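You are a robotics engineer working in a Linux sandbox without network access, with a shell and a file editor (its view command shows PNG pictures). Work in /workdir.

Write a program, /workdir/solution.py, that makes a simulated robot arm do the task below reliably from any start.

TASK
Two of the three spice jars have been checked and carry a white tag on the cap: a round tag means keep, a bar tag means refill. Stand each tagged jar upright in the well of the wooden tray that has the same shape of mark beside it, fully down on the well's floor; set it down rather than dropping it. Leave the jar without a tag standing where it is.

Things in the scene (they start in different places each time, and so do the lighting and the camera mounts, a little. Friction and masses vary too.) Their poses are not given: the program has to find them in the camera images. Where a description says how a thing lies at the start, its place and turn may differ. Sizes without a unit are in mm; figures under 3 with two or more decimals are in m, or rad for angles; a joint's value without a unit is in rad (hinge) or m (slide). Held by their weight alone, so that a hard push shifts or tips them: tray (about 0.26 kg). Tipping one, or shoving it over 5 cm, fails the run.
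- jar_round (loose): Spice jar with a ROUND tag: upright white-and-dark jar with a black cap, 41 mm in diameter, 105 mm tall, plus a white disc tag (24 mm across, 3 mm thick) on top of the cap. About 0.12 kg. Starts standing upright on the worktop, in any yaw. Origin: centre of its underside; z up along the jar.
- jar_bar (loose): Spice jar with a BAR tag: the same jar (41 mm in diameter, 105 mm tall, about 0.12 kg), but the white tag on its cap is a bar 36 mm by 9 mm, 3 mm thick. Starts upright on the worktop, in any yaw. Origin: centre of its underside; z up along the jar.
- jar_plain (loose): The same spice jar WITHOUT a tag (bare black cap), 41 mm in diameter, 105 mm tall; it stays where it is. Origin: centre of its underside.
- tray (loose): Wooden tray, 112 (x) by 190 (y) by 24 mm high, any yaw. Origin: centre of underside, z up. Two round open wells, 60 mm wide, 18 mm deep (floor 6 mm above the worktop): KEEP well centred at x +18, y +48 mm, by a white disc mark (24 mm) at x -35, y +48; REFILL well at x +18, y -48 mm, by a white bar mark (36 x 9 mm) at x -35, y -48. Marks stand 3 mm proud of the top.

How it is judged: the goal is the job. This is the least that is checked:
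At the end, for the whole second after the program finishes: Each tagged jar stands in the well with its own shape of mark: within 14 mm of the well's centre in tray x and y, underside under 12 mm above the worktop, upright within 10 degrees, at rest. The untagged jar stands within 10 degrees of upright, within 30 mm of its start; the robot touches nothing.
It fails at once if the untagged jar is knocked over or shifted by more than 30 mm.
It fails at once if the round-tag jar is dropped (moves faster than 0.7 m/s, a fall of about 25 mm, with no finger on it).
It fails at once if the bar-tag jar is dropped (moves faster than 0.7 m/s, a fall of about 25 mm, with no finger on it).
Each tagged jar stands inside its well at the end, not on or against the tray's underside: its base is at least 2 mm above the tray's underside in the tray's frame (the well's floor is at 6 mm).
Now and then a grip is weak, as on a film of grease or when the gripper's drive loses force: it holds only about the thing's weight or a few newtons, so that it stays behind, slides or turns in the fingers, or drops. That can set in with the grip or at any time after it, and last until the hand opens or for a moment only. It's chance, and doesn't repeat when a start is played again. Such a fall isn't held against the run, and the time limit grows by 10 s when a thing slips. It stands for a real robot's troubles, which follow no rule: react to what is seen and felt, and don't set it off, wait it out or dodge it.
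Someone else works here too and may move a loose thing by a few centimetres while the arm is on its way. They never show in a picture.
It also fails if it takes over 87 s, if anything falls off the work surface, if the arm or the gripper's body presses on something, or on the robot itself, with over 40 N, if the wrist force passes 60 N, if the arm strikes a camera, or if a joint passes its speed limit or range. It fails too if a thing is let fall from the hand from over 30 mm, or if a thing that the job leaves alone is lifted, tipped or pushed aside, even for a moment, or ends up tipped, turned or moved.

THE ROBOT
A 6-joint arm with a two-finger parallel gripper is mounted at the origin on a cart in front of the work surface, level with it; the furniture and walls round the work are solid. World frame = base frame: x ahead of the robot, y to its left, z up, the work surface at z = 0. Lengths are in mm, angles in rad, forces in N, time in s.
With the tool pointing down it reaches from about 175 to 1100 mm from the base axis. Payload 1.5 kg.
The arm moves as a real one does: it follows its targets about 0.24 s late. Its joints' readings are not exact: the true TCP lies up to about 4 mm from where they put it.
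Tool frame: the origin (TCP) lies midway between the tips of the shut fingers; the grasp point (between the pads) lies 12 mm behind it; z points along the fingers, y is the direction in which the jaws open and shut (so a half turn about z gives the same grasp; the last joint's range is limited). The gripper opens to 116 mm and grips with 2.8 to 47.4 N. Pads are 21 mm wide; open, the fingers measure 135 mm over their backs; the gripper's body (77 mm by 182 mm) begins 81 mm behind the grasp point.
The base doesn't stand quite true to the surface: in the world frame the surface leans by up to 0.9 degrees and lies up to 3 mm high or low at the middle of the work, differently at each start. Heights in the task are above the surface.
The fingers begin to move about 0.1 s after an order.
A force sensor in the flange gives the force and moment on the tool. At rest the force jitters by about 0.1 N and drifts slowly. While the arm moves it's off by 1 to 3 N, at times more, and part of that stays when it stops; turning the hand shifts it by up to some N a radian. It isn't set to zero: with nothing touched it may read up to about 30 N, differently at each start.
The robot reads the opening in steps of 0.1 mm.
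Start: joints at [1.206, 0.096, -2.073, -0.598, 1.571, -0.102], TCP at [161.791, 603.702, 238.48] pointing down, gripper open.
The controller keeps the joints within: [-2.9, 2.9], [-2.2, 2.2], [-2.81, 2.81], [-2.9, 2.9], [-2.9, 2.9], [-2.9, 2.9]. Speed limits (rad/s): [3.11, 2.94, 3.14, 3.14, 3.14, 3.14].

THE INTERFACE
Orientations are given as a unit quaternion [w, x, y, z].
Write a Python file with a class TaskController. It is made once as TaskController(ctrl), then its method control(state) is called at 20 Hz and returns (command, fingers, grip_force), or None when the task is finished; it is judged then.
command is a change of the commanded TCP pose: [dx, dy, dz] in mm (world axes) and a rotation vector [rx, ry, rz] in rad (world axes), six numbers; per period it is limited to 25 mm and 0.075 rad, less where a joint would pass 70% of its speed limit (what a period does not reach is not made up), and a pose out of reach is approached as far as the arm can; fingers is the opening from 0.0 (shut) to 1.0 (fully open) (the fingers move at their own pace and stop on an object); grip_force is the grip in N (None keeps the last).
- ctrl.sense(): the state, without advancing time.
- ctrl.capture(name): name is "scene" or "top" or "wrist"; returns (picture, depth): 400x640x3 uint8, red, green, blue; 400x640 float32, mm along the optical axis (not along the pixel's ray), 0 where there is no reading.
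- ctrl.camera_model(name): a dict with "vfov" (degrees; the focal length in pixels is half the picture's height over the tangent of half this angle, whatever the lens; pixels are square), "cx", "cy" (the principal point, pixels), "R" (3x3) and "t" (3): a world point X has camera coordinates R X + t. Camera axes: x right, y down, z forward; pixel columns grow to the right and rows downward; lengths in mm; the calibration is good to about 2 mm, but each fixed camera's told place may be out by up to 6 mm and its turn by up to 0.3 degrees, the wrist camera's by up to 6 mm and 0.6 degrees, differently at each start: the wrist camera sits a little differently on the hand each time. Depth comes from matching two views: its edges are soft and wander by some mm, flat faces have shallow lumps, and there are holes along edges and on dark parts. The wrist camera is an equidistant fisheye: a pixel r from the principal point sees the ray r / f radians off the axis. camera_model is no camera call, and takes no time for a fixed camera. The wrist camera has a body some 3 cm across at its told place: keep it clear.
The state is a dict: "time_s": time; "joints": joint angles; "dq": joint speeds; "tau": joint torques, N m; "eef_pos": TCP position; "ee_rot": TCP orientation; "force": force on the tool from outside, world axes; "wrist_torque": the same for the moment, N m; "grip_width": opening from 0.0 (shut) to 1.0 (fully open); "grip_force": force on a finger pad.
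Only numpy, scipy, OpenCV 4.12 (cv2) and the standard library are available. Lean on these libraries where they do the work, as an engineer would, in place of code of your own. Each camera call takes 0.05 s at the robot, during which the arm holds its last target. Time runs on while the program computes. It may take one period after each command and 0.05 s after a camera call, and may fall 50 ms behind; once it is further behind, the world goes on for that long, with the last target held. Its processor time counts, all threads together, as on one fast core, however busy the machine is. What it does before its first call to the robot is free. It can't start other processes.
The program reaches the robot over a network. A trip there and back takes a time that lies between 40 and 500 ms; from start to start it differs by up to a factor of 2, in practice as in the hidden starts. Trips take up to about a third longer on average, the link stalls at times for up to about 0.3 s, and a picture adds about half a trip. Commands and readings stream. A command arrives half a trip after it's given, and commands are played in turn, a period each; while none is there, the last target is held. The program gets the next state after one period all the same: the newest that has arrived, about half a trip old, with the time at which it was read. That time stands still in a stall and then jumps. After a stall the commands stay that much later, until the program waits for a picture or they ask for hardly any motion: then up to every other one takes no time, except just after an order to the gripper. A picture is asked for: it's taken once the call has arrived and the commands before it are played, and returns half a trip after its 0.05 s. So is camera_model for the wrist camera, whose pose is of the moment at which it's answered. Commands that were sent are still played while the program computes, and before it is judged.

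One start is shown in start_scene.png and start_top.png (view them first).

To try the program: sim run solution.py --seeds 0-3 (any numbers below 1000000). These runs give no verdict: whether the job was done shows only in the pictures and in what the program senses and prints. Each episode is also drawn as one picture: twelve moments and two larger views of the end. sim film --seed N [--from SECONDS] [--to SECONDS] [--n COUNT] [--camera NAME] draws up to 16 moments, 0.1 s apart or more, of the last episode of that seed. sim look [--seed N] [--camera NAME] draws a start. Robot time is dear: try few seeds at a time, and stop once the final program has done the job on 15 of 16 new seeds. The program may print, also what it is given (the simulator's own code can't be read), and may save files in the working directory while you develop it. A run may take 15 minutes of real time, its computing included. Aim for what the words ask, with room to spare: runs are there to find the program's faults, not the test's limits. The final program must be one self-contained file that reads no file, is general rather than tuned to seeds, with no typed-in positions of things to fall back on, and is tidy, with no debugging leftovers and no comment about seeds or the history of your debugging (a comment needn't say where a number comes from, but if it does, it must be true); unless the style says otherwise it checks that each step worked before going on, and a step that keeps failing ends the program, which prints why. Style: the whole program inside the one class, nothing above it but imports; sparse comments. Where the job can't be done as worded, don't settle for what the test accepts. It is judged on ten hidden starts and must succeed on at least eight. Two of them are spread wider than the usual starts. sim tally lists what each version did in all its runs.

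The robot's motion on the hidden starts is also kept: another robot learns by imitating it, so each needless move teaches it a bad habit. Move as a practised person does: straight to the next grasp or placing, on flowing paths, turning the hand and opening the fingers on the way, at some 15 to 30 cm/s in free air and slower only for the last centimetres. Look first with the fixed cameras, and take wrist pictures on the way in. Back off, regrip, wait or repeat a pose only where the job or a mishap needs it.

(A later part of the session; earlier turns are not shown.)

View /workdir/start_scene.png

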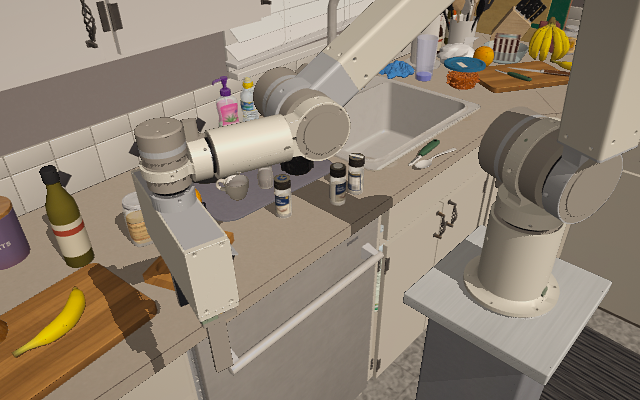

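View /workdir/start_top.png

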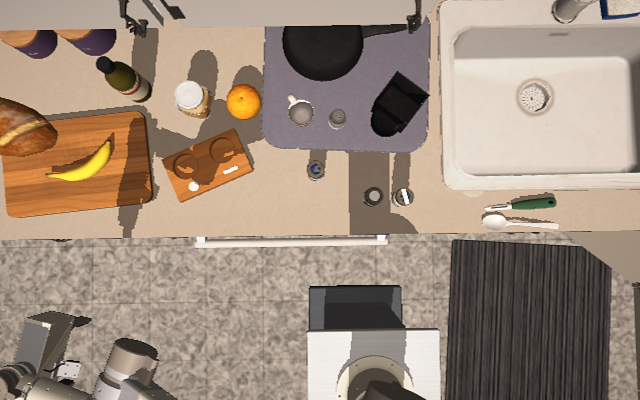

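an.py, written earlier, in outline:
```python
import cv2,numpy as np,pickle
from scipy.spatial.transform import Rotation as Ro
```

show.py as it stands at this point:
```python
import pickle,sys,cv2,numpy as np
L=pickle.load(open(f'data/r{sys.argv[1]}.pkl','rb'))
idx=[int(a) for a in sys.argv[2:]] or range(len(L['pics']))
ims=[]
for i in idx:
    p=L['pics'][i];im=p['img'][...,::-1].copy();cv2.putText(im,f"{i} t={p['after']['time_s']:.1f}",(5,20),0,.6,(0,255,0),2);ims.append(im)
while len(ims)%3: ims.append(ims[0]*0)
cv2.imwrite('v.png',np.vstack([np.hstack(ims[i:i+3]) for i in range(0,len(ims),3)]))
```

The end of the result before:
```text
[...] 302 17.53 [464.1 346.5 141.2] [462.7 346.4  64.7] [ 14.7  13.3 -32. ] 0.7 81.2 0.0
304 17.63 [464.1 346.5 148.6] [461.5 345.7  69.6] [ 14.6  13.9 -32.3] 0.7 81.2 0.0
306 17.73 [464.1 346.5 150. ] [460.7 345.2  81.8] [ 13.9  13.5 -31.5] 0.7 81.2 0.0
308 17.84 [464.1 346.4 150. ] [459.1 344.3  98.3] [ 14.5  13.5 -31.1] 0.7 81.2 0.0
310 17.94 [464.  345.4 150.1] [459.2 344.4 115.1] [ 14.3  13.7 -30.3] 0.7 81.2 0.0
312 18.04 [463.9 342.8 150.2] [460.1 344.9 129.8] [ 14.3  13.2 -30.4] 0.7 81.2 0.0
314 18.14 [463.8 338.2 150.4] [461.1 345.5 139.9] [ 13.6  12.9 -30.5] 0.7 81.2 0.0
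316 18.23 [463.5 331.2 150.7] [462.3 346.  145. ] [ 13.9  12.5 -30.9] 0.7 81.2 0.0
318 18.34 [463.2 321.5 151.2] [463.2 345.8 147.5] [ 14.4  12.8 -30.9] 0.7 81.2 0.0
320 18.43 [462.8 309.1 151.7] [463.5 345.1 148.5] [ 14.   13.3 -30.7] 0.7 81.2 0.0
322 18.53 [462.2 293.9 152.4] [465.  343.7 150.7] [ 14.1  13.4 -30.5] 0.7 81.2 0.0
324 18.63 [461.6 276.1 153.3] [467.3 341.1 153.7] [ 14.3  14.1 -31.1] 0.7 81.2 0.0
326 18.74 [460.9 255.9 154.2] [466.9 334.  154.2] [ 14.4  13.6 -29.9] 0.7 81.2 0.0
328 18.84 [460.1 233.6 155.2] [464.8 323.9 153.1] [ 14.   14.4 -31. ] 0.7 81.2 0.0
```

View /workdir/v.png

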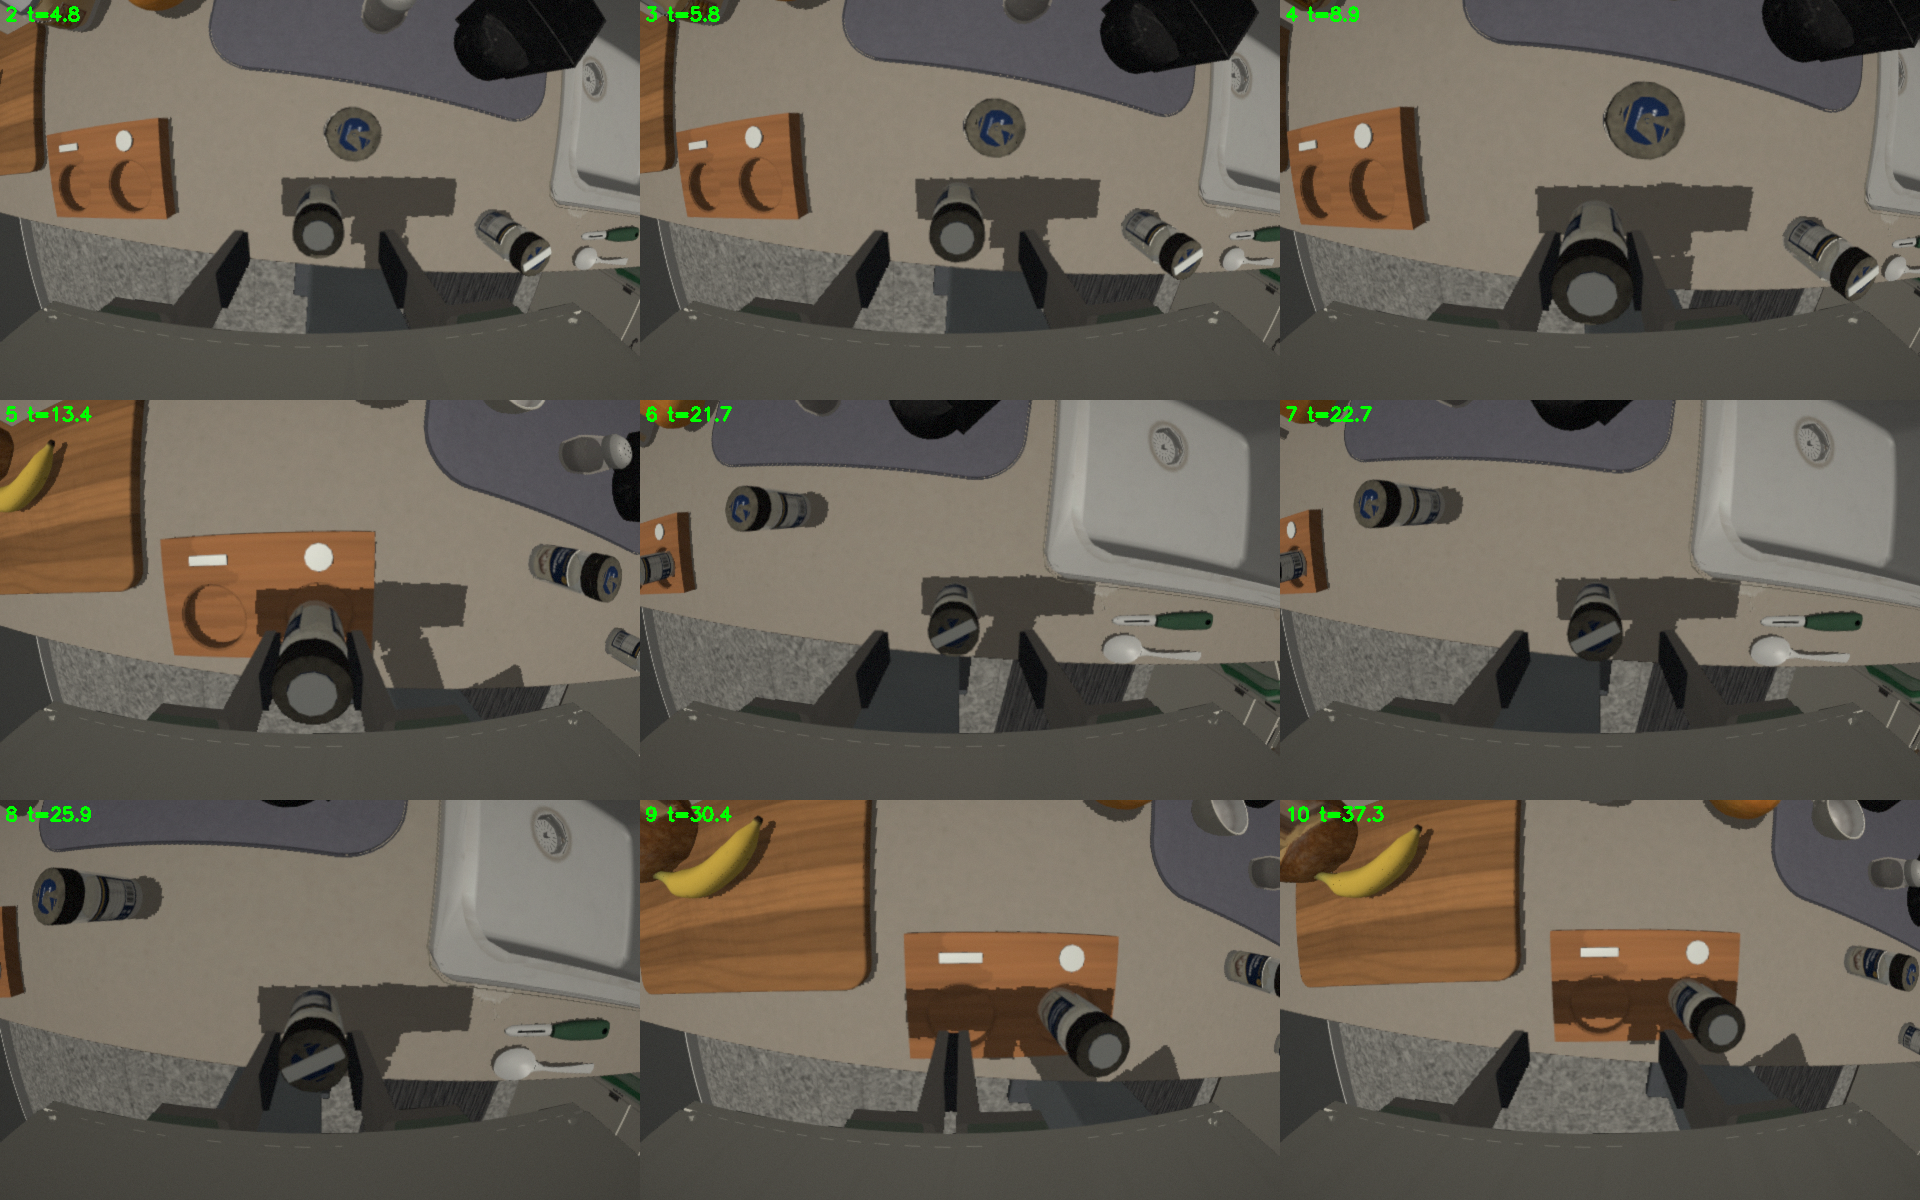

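```bash
cd /workdir; python3 - <<'E'
import pickle,numpy as np,cv2
from an import *
np.set_printoptions(precision=1,suppress=True,linewidth=200)
L=pickle.load(open('data/r1302_4846.pkl','rb'))
k=L['pics'][8]['tick']
for i,t in enumerate(L['ticks'][k-20:k+26]):
    s=t['st']
    if i%2==0:print(i,'%.2f'%s['time_s'],t['pos'],s['eef_pos'],s['force'],t['fingers'],'%.1f %.1f'%(s['grip_width']*116,s['grip_force']))
rows=[]
for name,ids in (('1302_4846',(3,5,8,9)),):
  L=pickle.load(open(f'data/r{name}.pkl','rb'))
  m=L['cams']['wrist'];st=L['ticks'][0]['st'];Rt=Ro.from_quat(np.roll(st['ee_rot'],-1)).as_matrix()
  for i in ids:
    p=L['pics'][i];P=(cloud(p['depth'],m,True)-st['eef_pos'])@Rt
    ok=p['depth']>0
    c=cv2.applyColorMap(np.clip((P[...,2]+70)/220*255,0,255).astype(np.uint8),cv2.COLORMAP_TURBO);c[~ok]=0
    c=cv2.resize(c[120:350,190:450],None,fx=2,fy=2,interpolation=0)
    im=np.full((460,900,3),255,np.uint8)
    for a,b,ox,oy,sel in((0,2,200,150,abs(P[...,1])<10),(1,0,620,230,P[...,2]<60)):
        Q=P[ok&sel];C=p['img'][ok&sel][:,::-1]
        sc=2.2 if a==0 else 4
        x=(Q[:,a]*sc+ox).astype(int);y=(Q[:,b]*sc+oy).astype(int);k=(x>0)&(x<900)&(y>0)&(y<460)&(abs(Q[:,a])<65)&(Q[:,2]>-70)
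        im[y[k],x[k]]=C[k];cv2.drawMarker(im,(ox,oy),(0,0,255))
    rows.append(np.hstack([c,im]))
cv2.imwrite('v2.png',np.vstack(rows))
# lag fit and kinematics
for name in ('1302_4846','1225_4490'):
  L=pickle.load(open(f'data/r{name}.pkl','rb'))
  m=L['cams']['wrist'];st=L['ticks'][0]['st'];Rt=Ro.from_quat(np.roll(st['ee_rot'],-1)).as_matrix()
  for i,p in enumerate(L['pics'][2:]):
    P=(cloud(p['depth'],m,True)-st['eef_pos'])@Rt
    z=P[60:190,150:500,2];h,e=np.histogram(z,np.arange(40,250,2));z0=e[h.argmax()]+1
    k=p['tick']
    print(i+2,'h %.1f'%np.median(z[abs(z-z0)<4]),'after',p['after']['eef_pos'],'cmd',np.array([t['pos'][2] for t in L['ticks'][k-8:k]]), 'dt %.2f'%(p['after']['time_s']-L['ticks'][k-1]['st']['time_s']))
E
python3 show.py 1225_4490 2 3 4 5 6 7 8 9 10
```

View /workdir/v2.png

View /workdir/v.png

```text
0 24.48 [449.  -85.2  60. ] [449.5 -84.8  61.4] [ 14.4  13.1 -30.5] 0 58.5 0.0
2 24.57 [449.  -85.2  60. ] [449.5 -84.8  61.2] [ 14.4  13.2 -30.1] 0 47.6 0.0
4 24.68 [449.  -85.2  60. ] [449.5 -84.8  61.1] [ 13.9  13.3 -27.4] 0 40.5 12.0
6 24.78 [449.  -85.2  60. ] [449.5 -84.8  61.1] [ 13.5  13.4 -27.6] 0 40.5 12.0
8 24.87 [449.  -85.2  60. ] [449.5 -84.8  61. ] [ 14.4  13.2 -29.8] 0 40.6 5.6
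10 24.98 [449.  -85.2  62.2] [449.5 -84.8  61. ] [ 14.4  13.2 -29.6] 0 40.6 5.2
12 25.07 [449.  -85.2  72.3] [449.4 -84.8  60.9] [ 14.6  13.3 -29.6] 0 40.6 5.2
14 25.18 [449.  -85.2  88.1] [448.9 -84.6  60.6] [ 14.5  12.8 -29.9] 0 40.6 5.2
16 25.28 [449.  -85.2 101.8] [448.7 -84.5  60.5] [ 14.5  12.8 -29.8] 0 40.6 5.2
18 25.38 [449.  -85.2 107.7] [448.7 -84.5  60.6] [ 14.3  13.3 -31.5] 0 40.6 5.2
20 25.48 [449.  -85.2 108.2] [447.1 -84.   63. ] [ 14.5  13.2 -31.9] 0 40.6 5.2
22 25.96 [449.  -85.2 112. ] [446.9 -83.9 104.1] [ 14.3  12.9 -30.8] 0 39.6 5.2
24 26.07 [449.  -85.2 122.8] [448.5 -84.4 106.7] [ 14.4  13.5 -16.4] 0 35.2 8.9
26 26.17 [449.  -85.2 139.5] [449.3 -84.9 108. ] [ 14.7  14.4 -29.1] 0 15.7 1.6
28 26.27 [449.  -85.2 158.5] [448.6 -84.8 107.9] [ 14.4  12.9 -31.4] 0 8.7 5.0
30 26.35 [449.  -85.2 175.2] [447.9 -84.5 108.7] [ 14.6  12.8 -32. ] 0 8.4 5.2
32 26.44 [449.  -85.2 186. ] [447.3 -84.4 112.8] [ 14.7  12.6 -31.3] 0 2.1 0.0
34 26.57 [449.  -85.2 189.8] [447.8 -84.5 126.2] [ 14.6  12.6 -31.6] 0 0.5 0.0
36 26.65 [449.  -85.1 190. ] [448.3 -84.7 138.8] [ 14.4  13.7 -30.9] 0 0.5 0.0
38 26.76 [449.  -83.2 190. ] [449.1 -85.  157.1] [ 14.   12.4 -31.5] 0 0.5 0.0
40 26.86 [449.1 -76.7 190. ] [449.8 -85.2 172.2] [ 13.3  13.3 -30.6] 0 0.5 0.0
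42 26.92 [449.2 -63.7 190. ] [450.1 -85.3 179. ] [ 14.4  13.5 -30.8] 0 0.5 0.0
44 26.92 [449.5 -43.4 190. ] [450.1 -85.3 179. ] [ 14.4  13.5 -30.8] 0 0.5 0.0
2 h 148.8 after [460.2 127.1 139.9] cmd [164.3 158.9 152.5 146.1 140.7 137.  135.3 135. ] dt 0.42
3 h 130.5 after [460.  126.9 135.8] cmd [135. 135. 135. 135. 135. 135. 135. 135.] dt 0.44
4 h 80.6 after [455.6 126.3  99.3] cmd [ 72.3  79.9  88.1  95.7 101.8 105.8 107.7 108. ] dt 0.42
5 h 102.9 after [464.5 347.1 109.4] cmd [108. 108. 108. 108. 108. 108. 108. 108.] dt 0.43
6 h 149.5 after [449.2 -84.7 139.4] cmd [164.3 158.9 152.5 146.1 140.7 137.  135.3 135. ] dt 0.46
7 h 132.1 after [449.2 -84.7 135.8] cmd [135. 135. 135. 135. 135. 135. 135. 135.] dt 0.40
8 h 82.3 after [445.1 -83.3  99.6] cmd [ 72.3  79.9  88.1  95.7 101.8 105.8 107.7 108. ] dt 0.43
9 h 79.1 after [454.8 444.4 109.5] cmd [108. 108. 108. 108. 108. 108. 108. 108.] dt 0.52
10 h 117.2 after [454.7 443.5 150. ] cmd [150. 150. 150. 150. 150. 150. 150. 150.] dt 0.42
2 h 152.8 after [453.8  23.2 141.4] cmd [164.3 158.9 152.5 146.1 140.7 137.  135.3 135. ] dt 0.37
3 h 134.0 after [452.3  23.2 135.9] cmd [135. 135. 135. 135. 135. 135. 135. 135.] dt 0.36
4 h 83.8 after [446.8  23.6  97.6] cmd [ 72.3  79.9  88.1  95.7 101.8 105.8 107.7 108. ] dt 0.37
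5 h 108.1 after [497.9 378.4 109.4] cmd [108. 108. 108. 108. 108. 108. 108. 108.] dt 0.37
6 h 151.4 after [488.7 -60.  141.1] cmd [164.3 158.9 152.5 146.1 140.7 137.  135.3 135. ] dt 0.36
7 h 133.6 after [488.4 -59.9 135.8] cmd [135. 135. 135. 135. 135. 135. 135. 135.] dt 0.36
8 h 84.4 after [484.2 -58.8  99.5] cmd [ 72.3  79.9  88.1  95.7 101.8 105.8 107.7 108. ] dt 0.38
9 h 107.3 after [ 451.7 -187.2  109.5] cmd [108. 108. 108. 108. 108. 108. 108. 108.] dt 0.37
10 h 146.4 after [ 450.8 -186.7  149.8] cmd [150. 150. 150. 150. 150. 150. 150. 150.] dt 0.37
```

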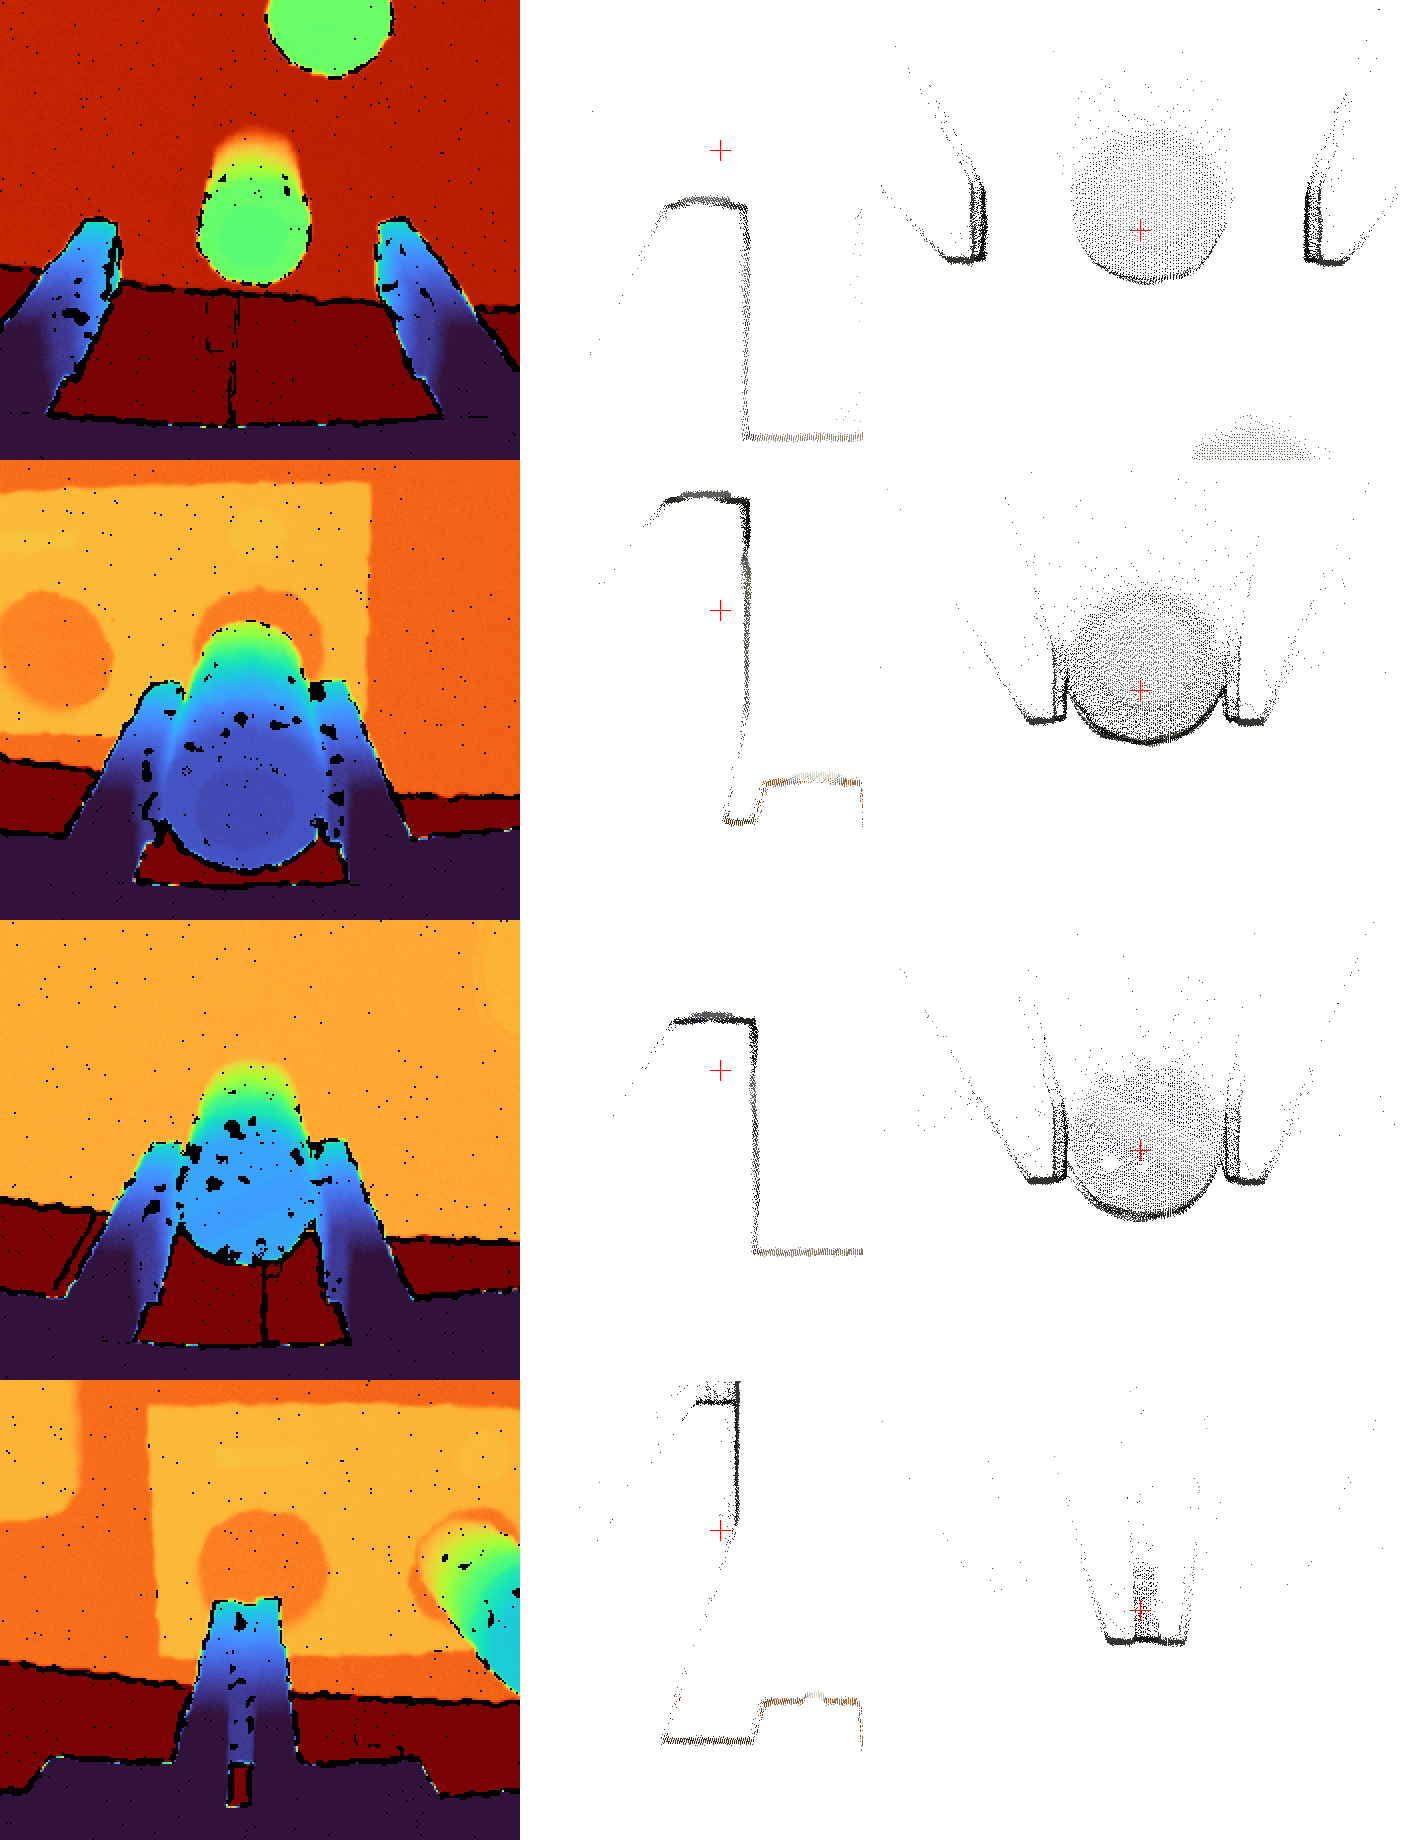

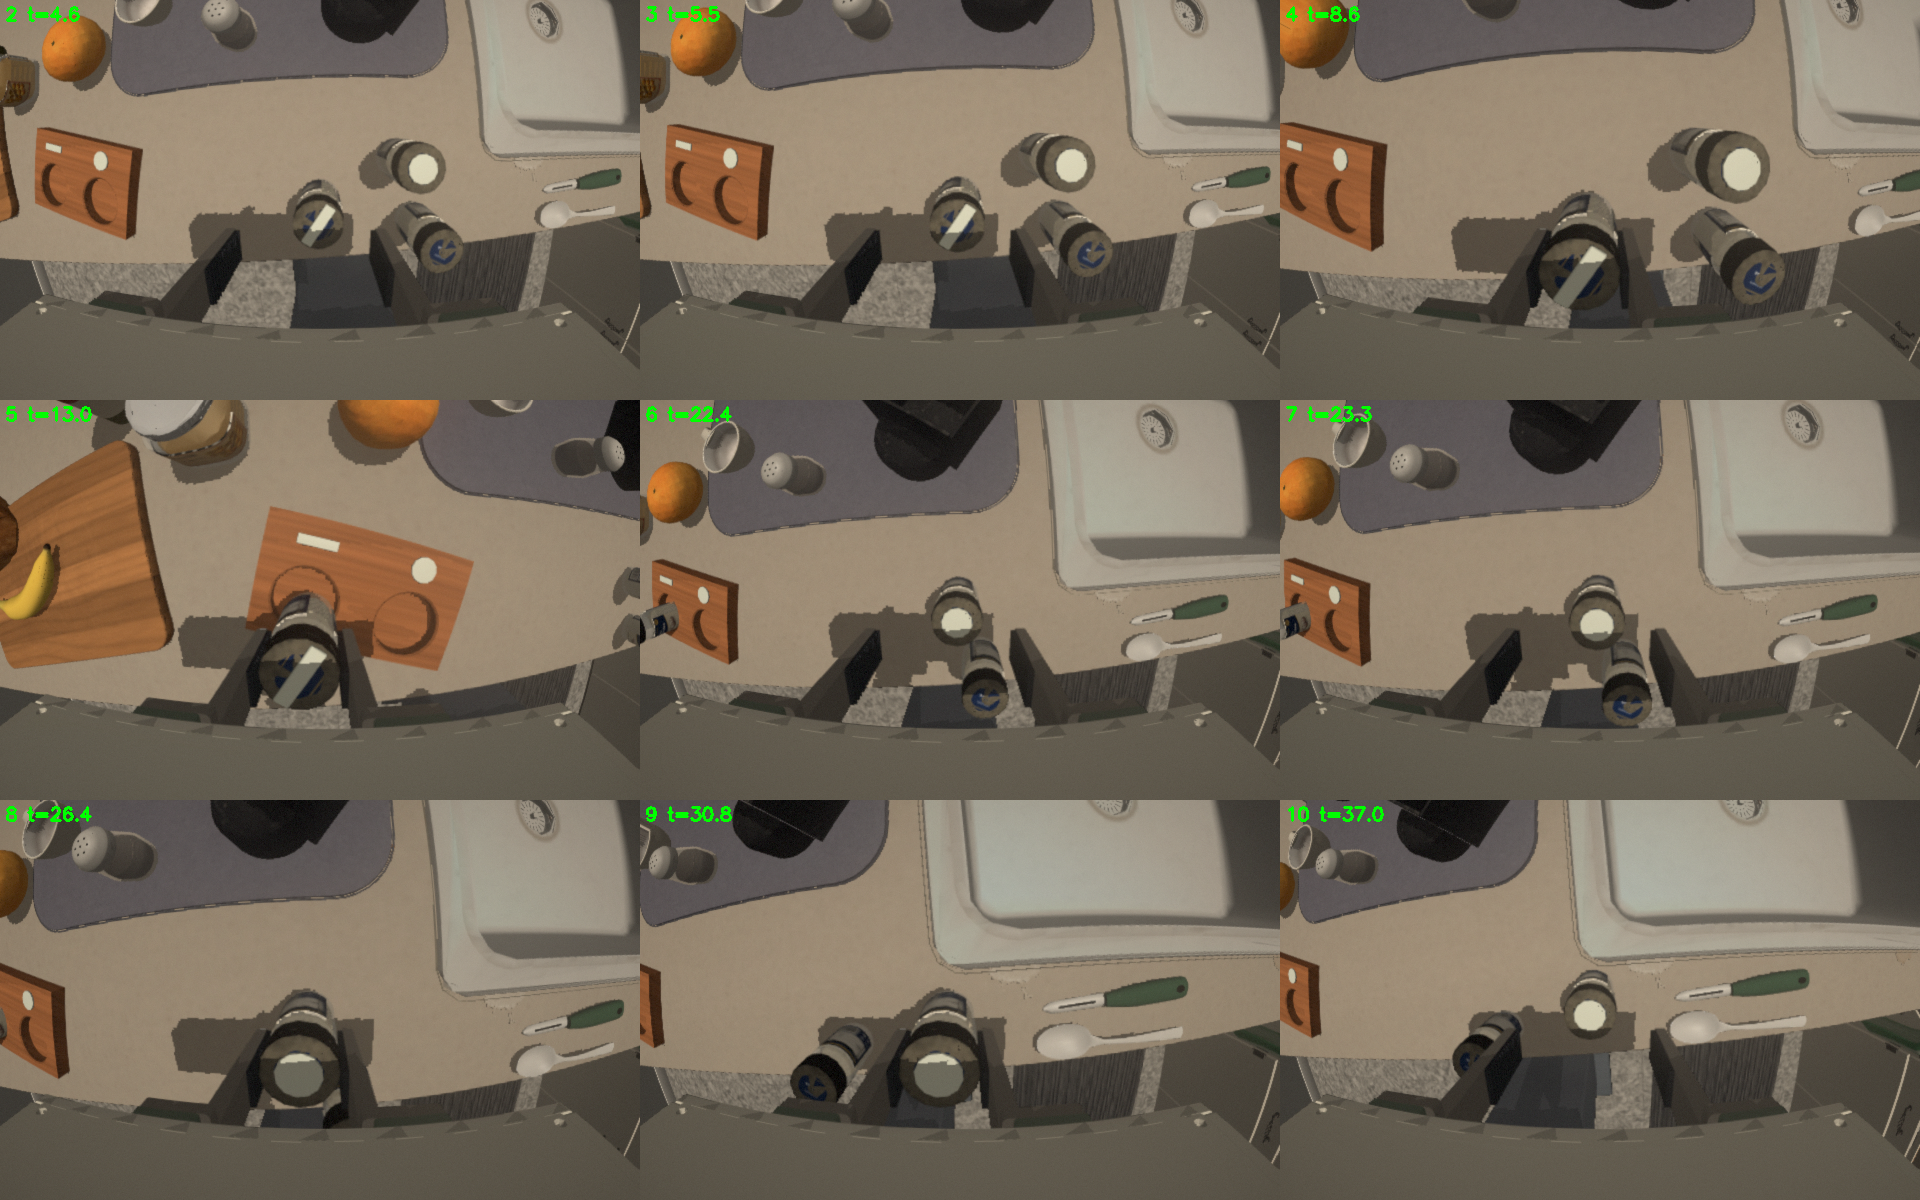

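```bash
cd /workdir; python3 - <<'E'
import pickle,numpy as np,cv2
from an import *
np.set_printoptions(precision=3,suppress=True,linewidth=200)
S=[t['st'] for n in ('1302_4846','1225_4490') for t in pickle.load(open(f'data/r{n}.pkl','rb'))['ticks']]
q=np.array([s['joints'] for s in S]);p=np.array([s['eef_pos'] for s in S]);R=Ro.from_quat(np.roll([s['ee_rot'] for s in S],-1,1))
print(q.min(0),q.max(0))
r=p[:,0]*np.cos(q[:,0])+p[:,1]*np.sin(q[:,0]);l=-p[:,0]*np.sin(q[:,0])+p[:,1]*np.cos(q[:,0])
a=q[:,1];b=a-q[:,2];c=b+q[:,3]
A=np.c_[np.sin(a),np.cos(a),np.sin(b),np.cos(b),np.sin(c),np.cos(c)]
A=np.c_[np.sin(a),np.cos(a),np.sin(b),np.cos(b),np.ones(len(a)),c-np.pi/2]
for y in (r,p[:,2]):
    x=np.linalg.lstsq(A,y,rcond=None)[0];print(x,np.std(A@x-y))
print(np.polyfit(q[:,4]-np.pi/2,l,1))
print(np.linalg.lstsq(np.c_[q[:,0],q[:,5],np.ones(len(a))],R.as_euler('xyz')[:,2],rcond=None)[0])
d=pickle.load(open('data/p0.pkl','rb'))
im=np.full((900,1400,3),255,np.uint8)
for n in('top','scene'):
    P=cloud(d[n][1],d[n+'m'],False)[d[n][1]>0];C=d[n][0][d[n][1]>0][:,::-1]
    k=(P[:,1]>-300)&(P[:,1]<600);x=(P[k,0]+250).astype(int);y=(800-P[k,2]).astype(int);o=(x>0)&(x<1400)&(y>0)&(y<900);im[y[o],x[o]]=C[k][o]
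for x in range(0,1100,100):cv2.putText(im,str(x),(x+250,880),0,.4,(0,0,255));cv2.putText(im,str(x),(0,800-x),0,.4,(0,0,255))
cv2.imwrite('v.png',im)
E
```

View /workdir/v.png

```text
[-0.524 -0.315 -2.556 -1.155  1.569 -0.442] [ 1.207  0.445 -2.074 -0.597  1.572  0.63 ]
[ 472.809   -0.003  493.728    0.003  168.545 -241.038] 0.002481487365880817
[   0.001  472.813    0.004  493.724   45.702 -168.938] 0.003549282801838763
[241.32  63.92]
[ 1. -1.  0.]
```

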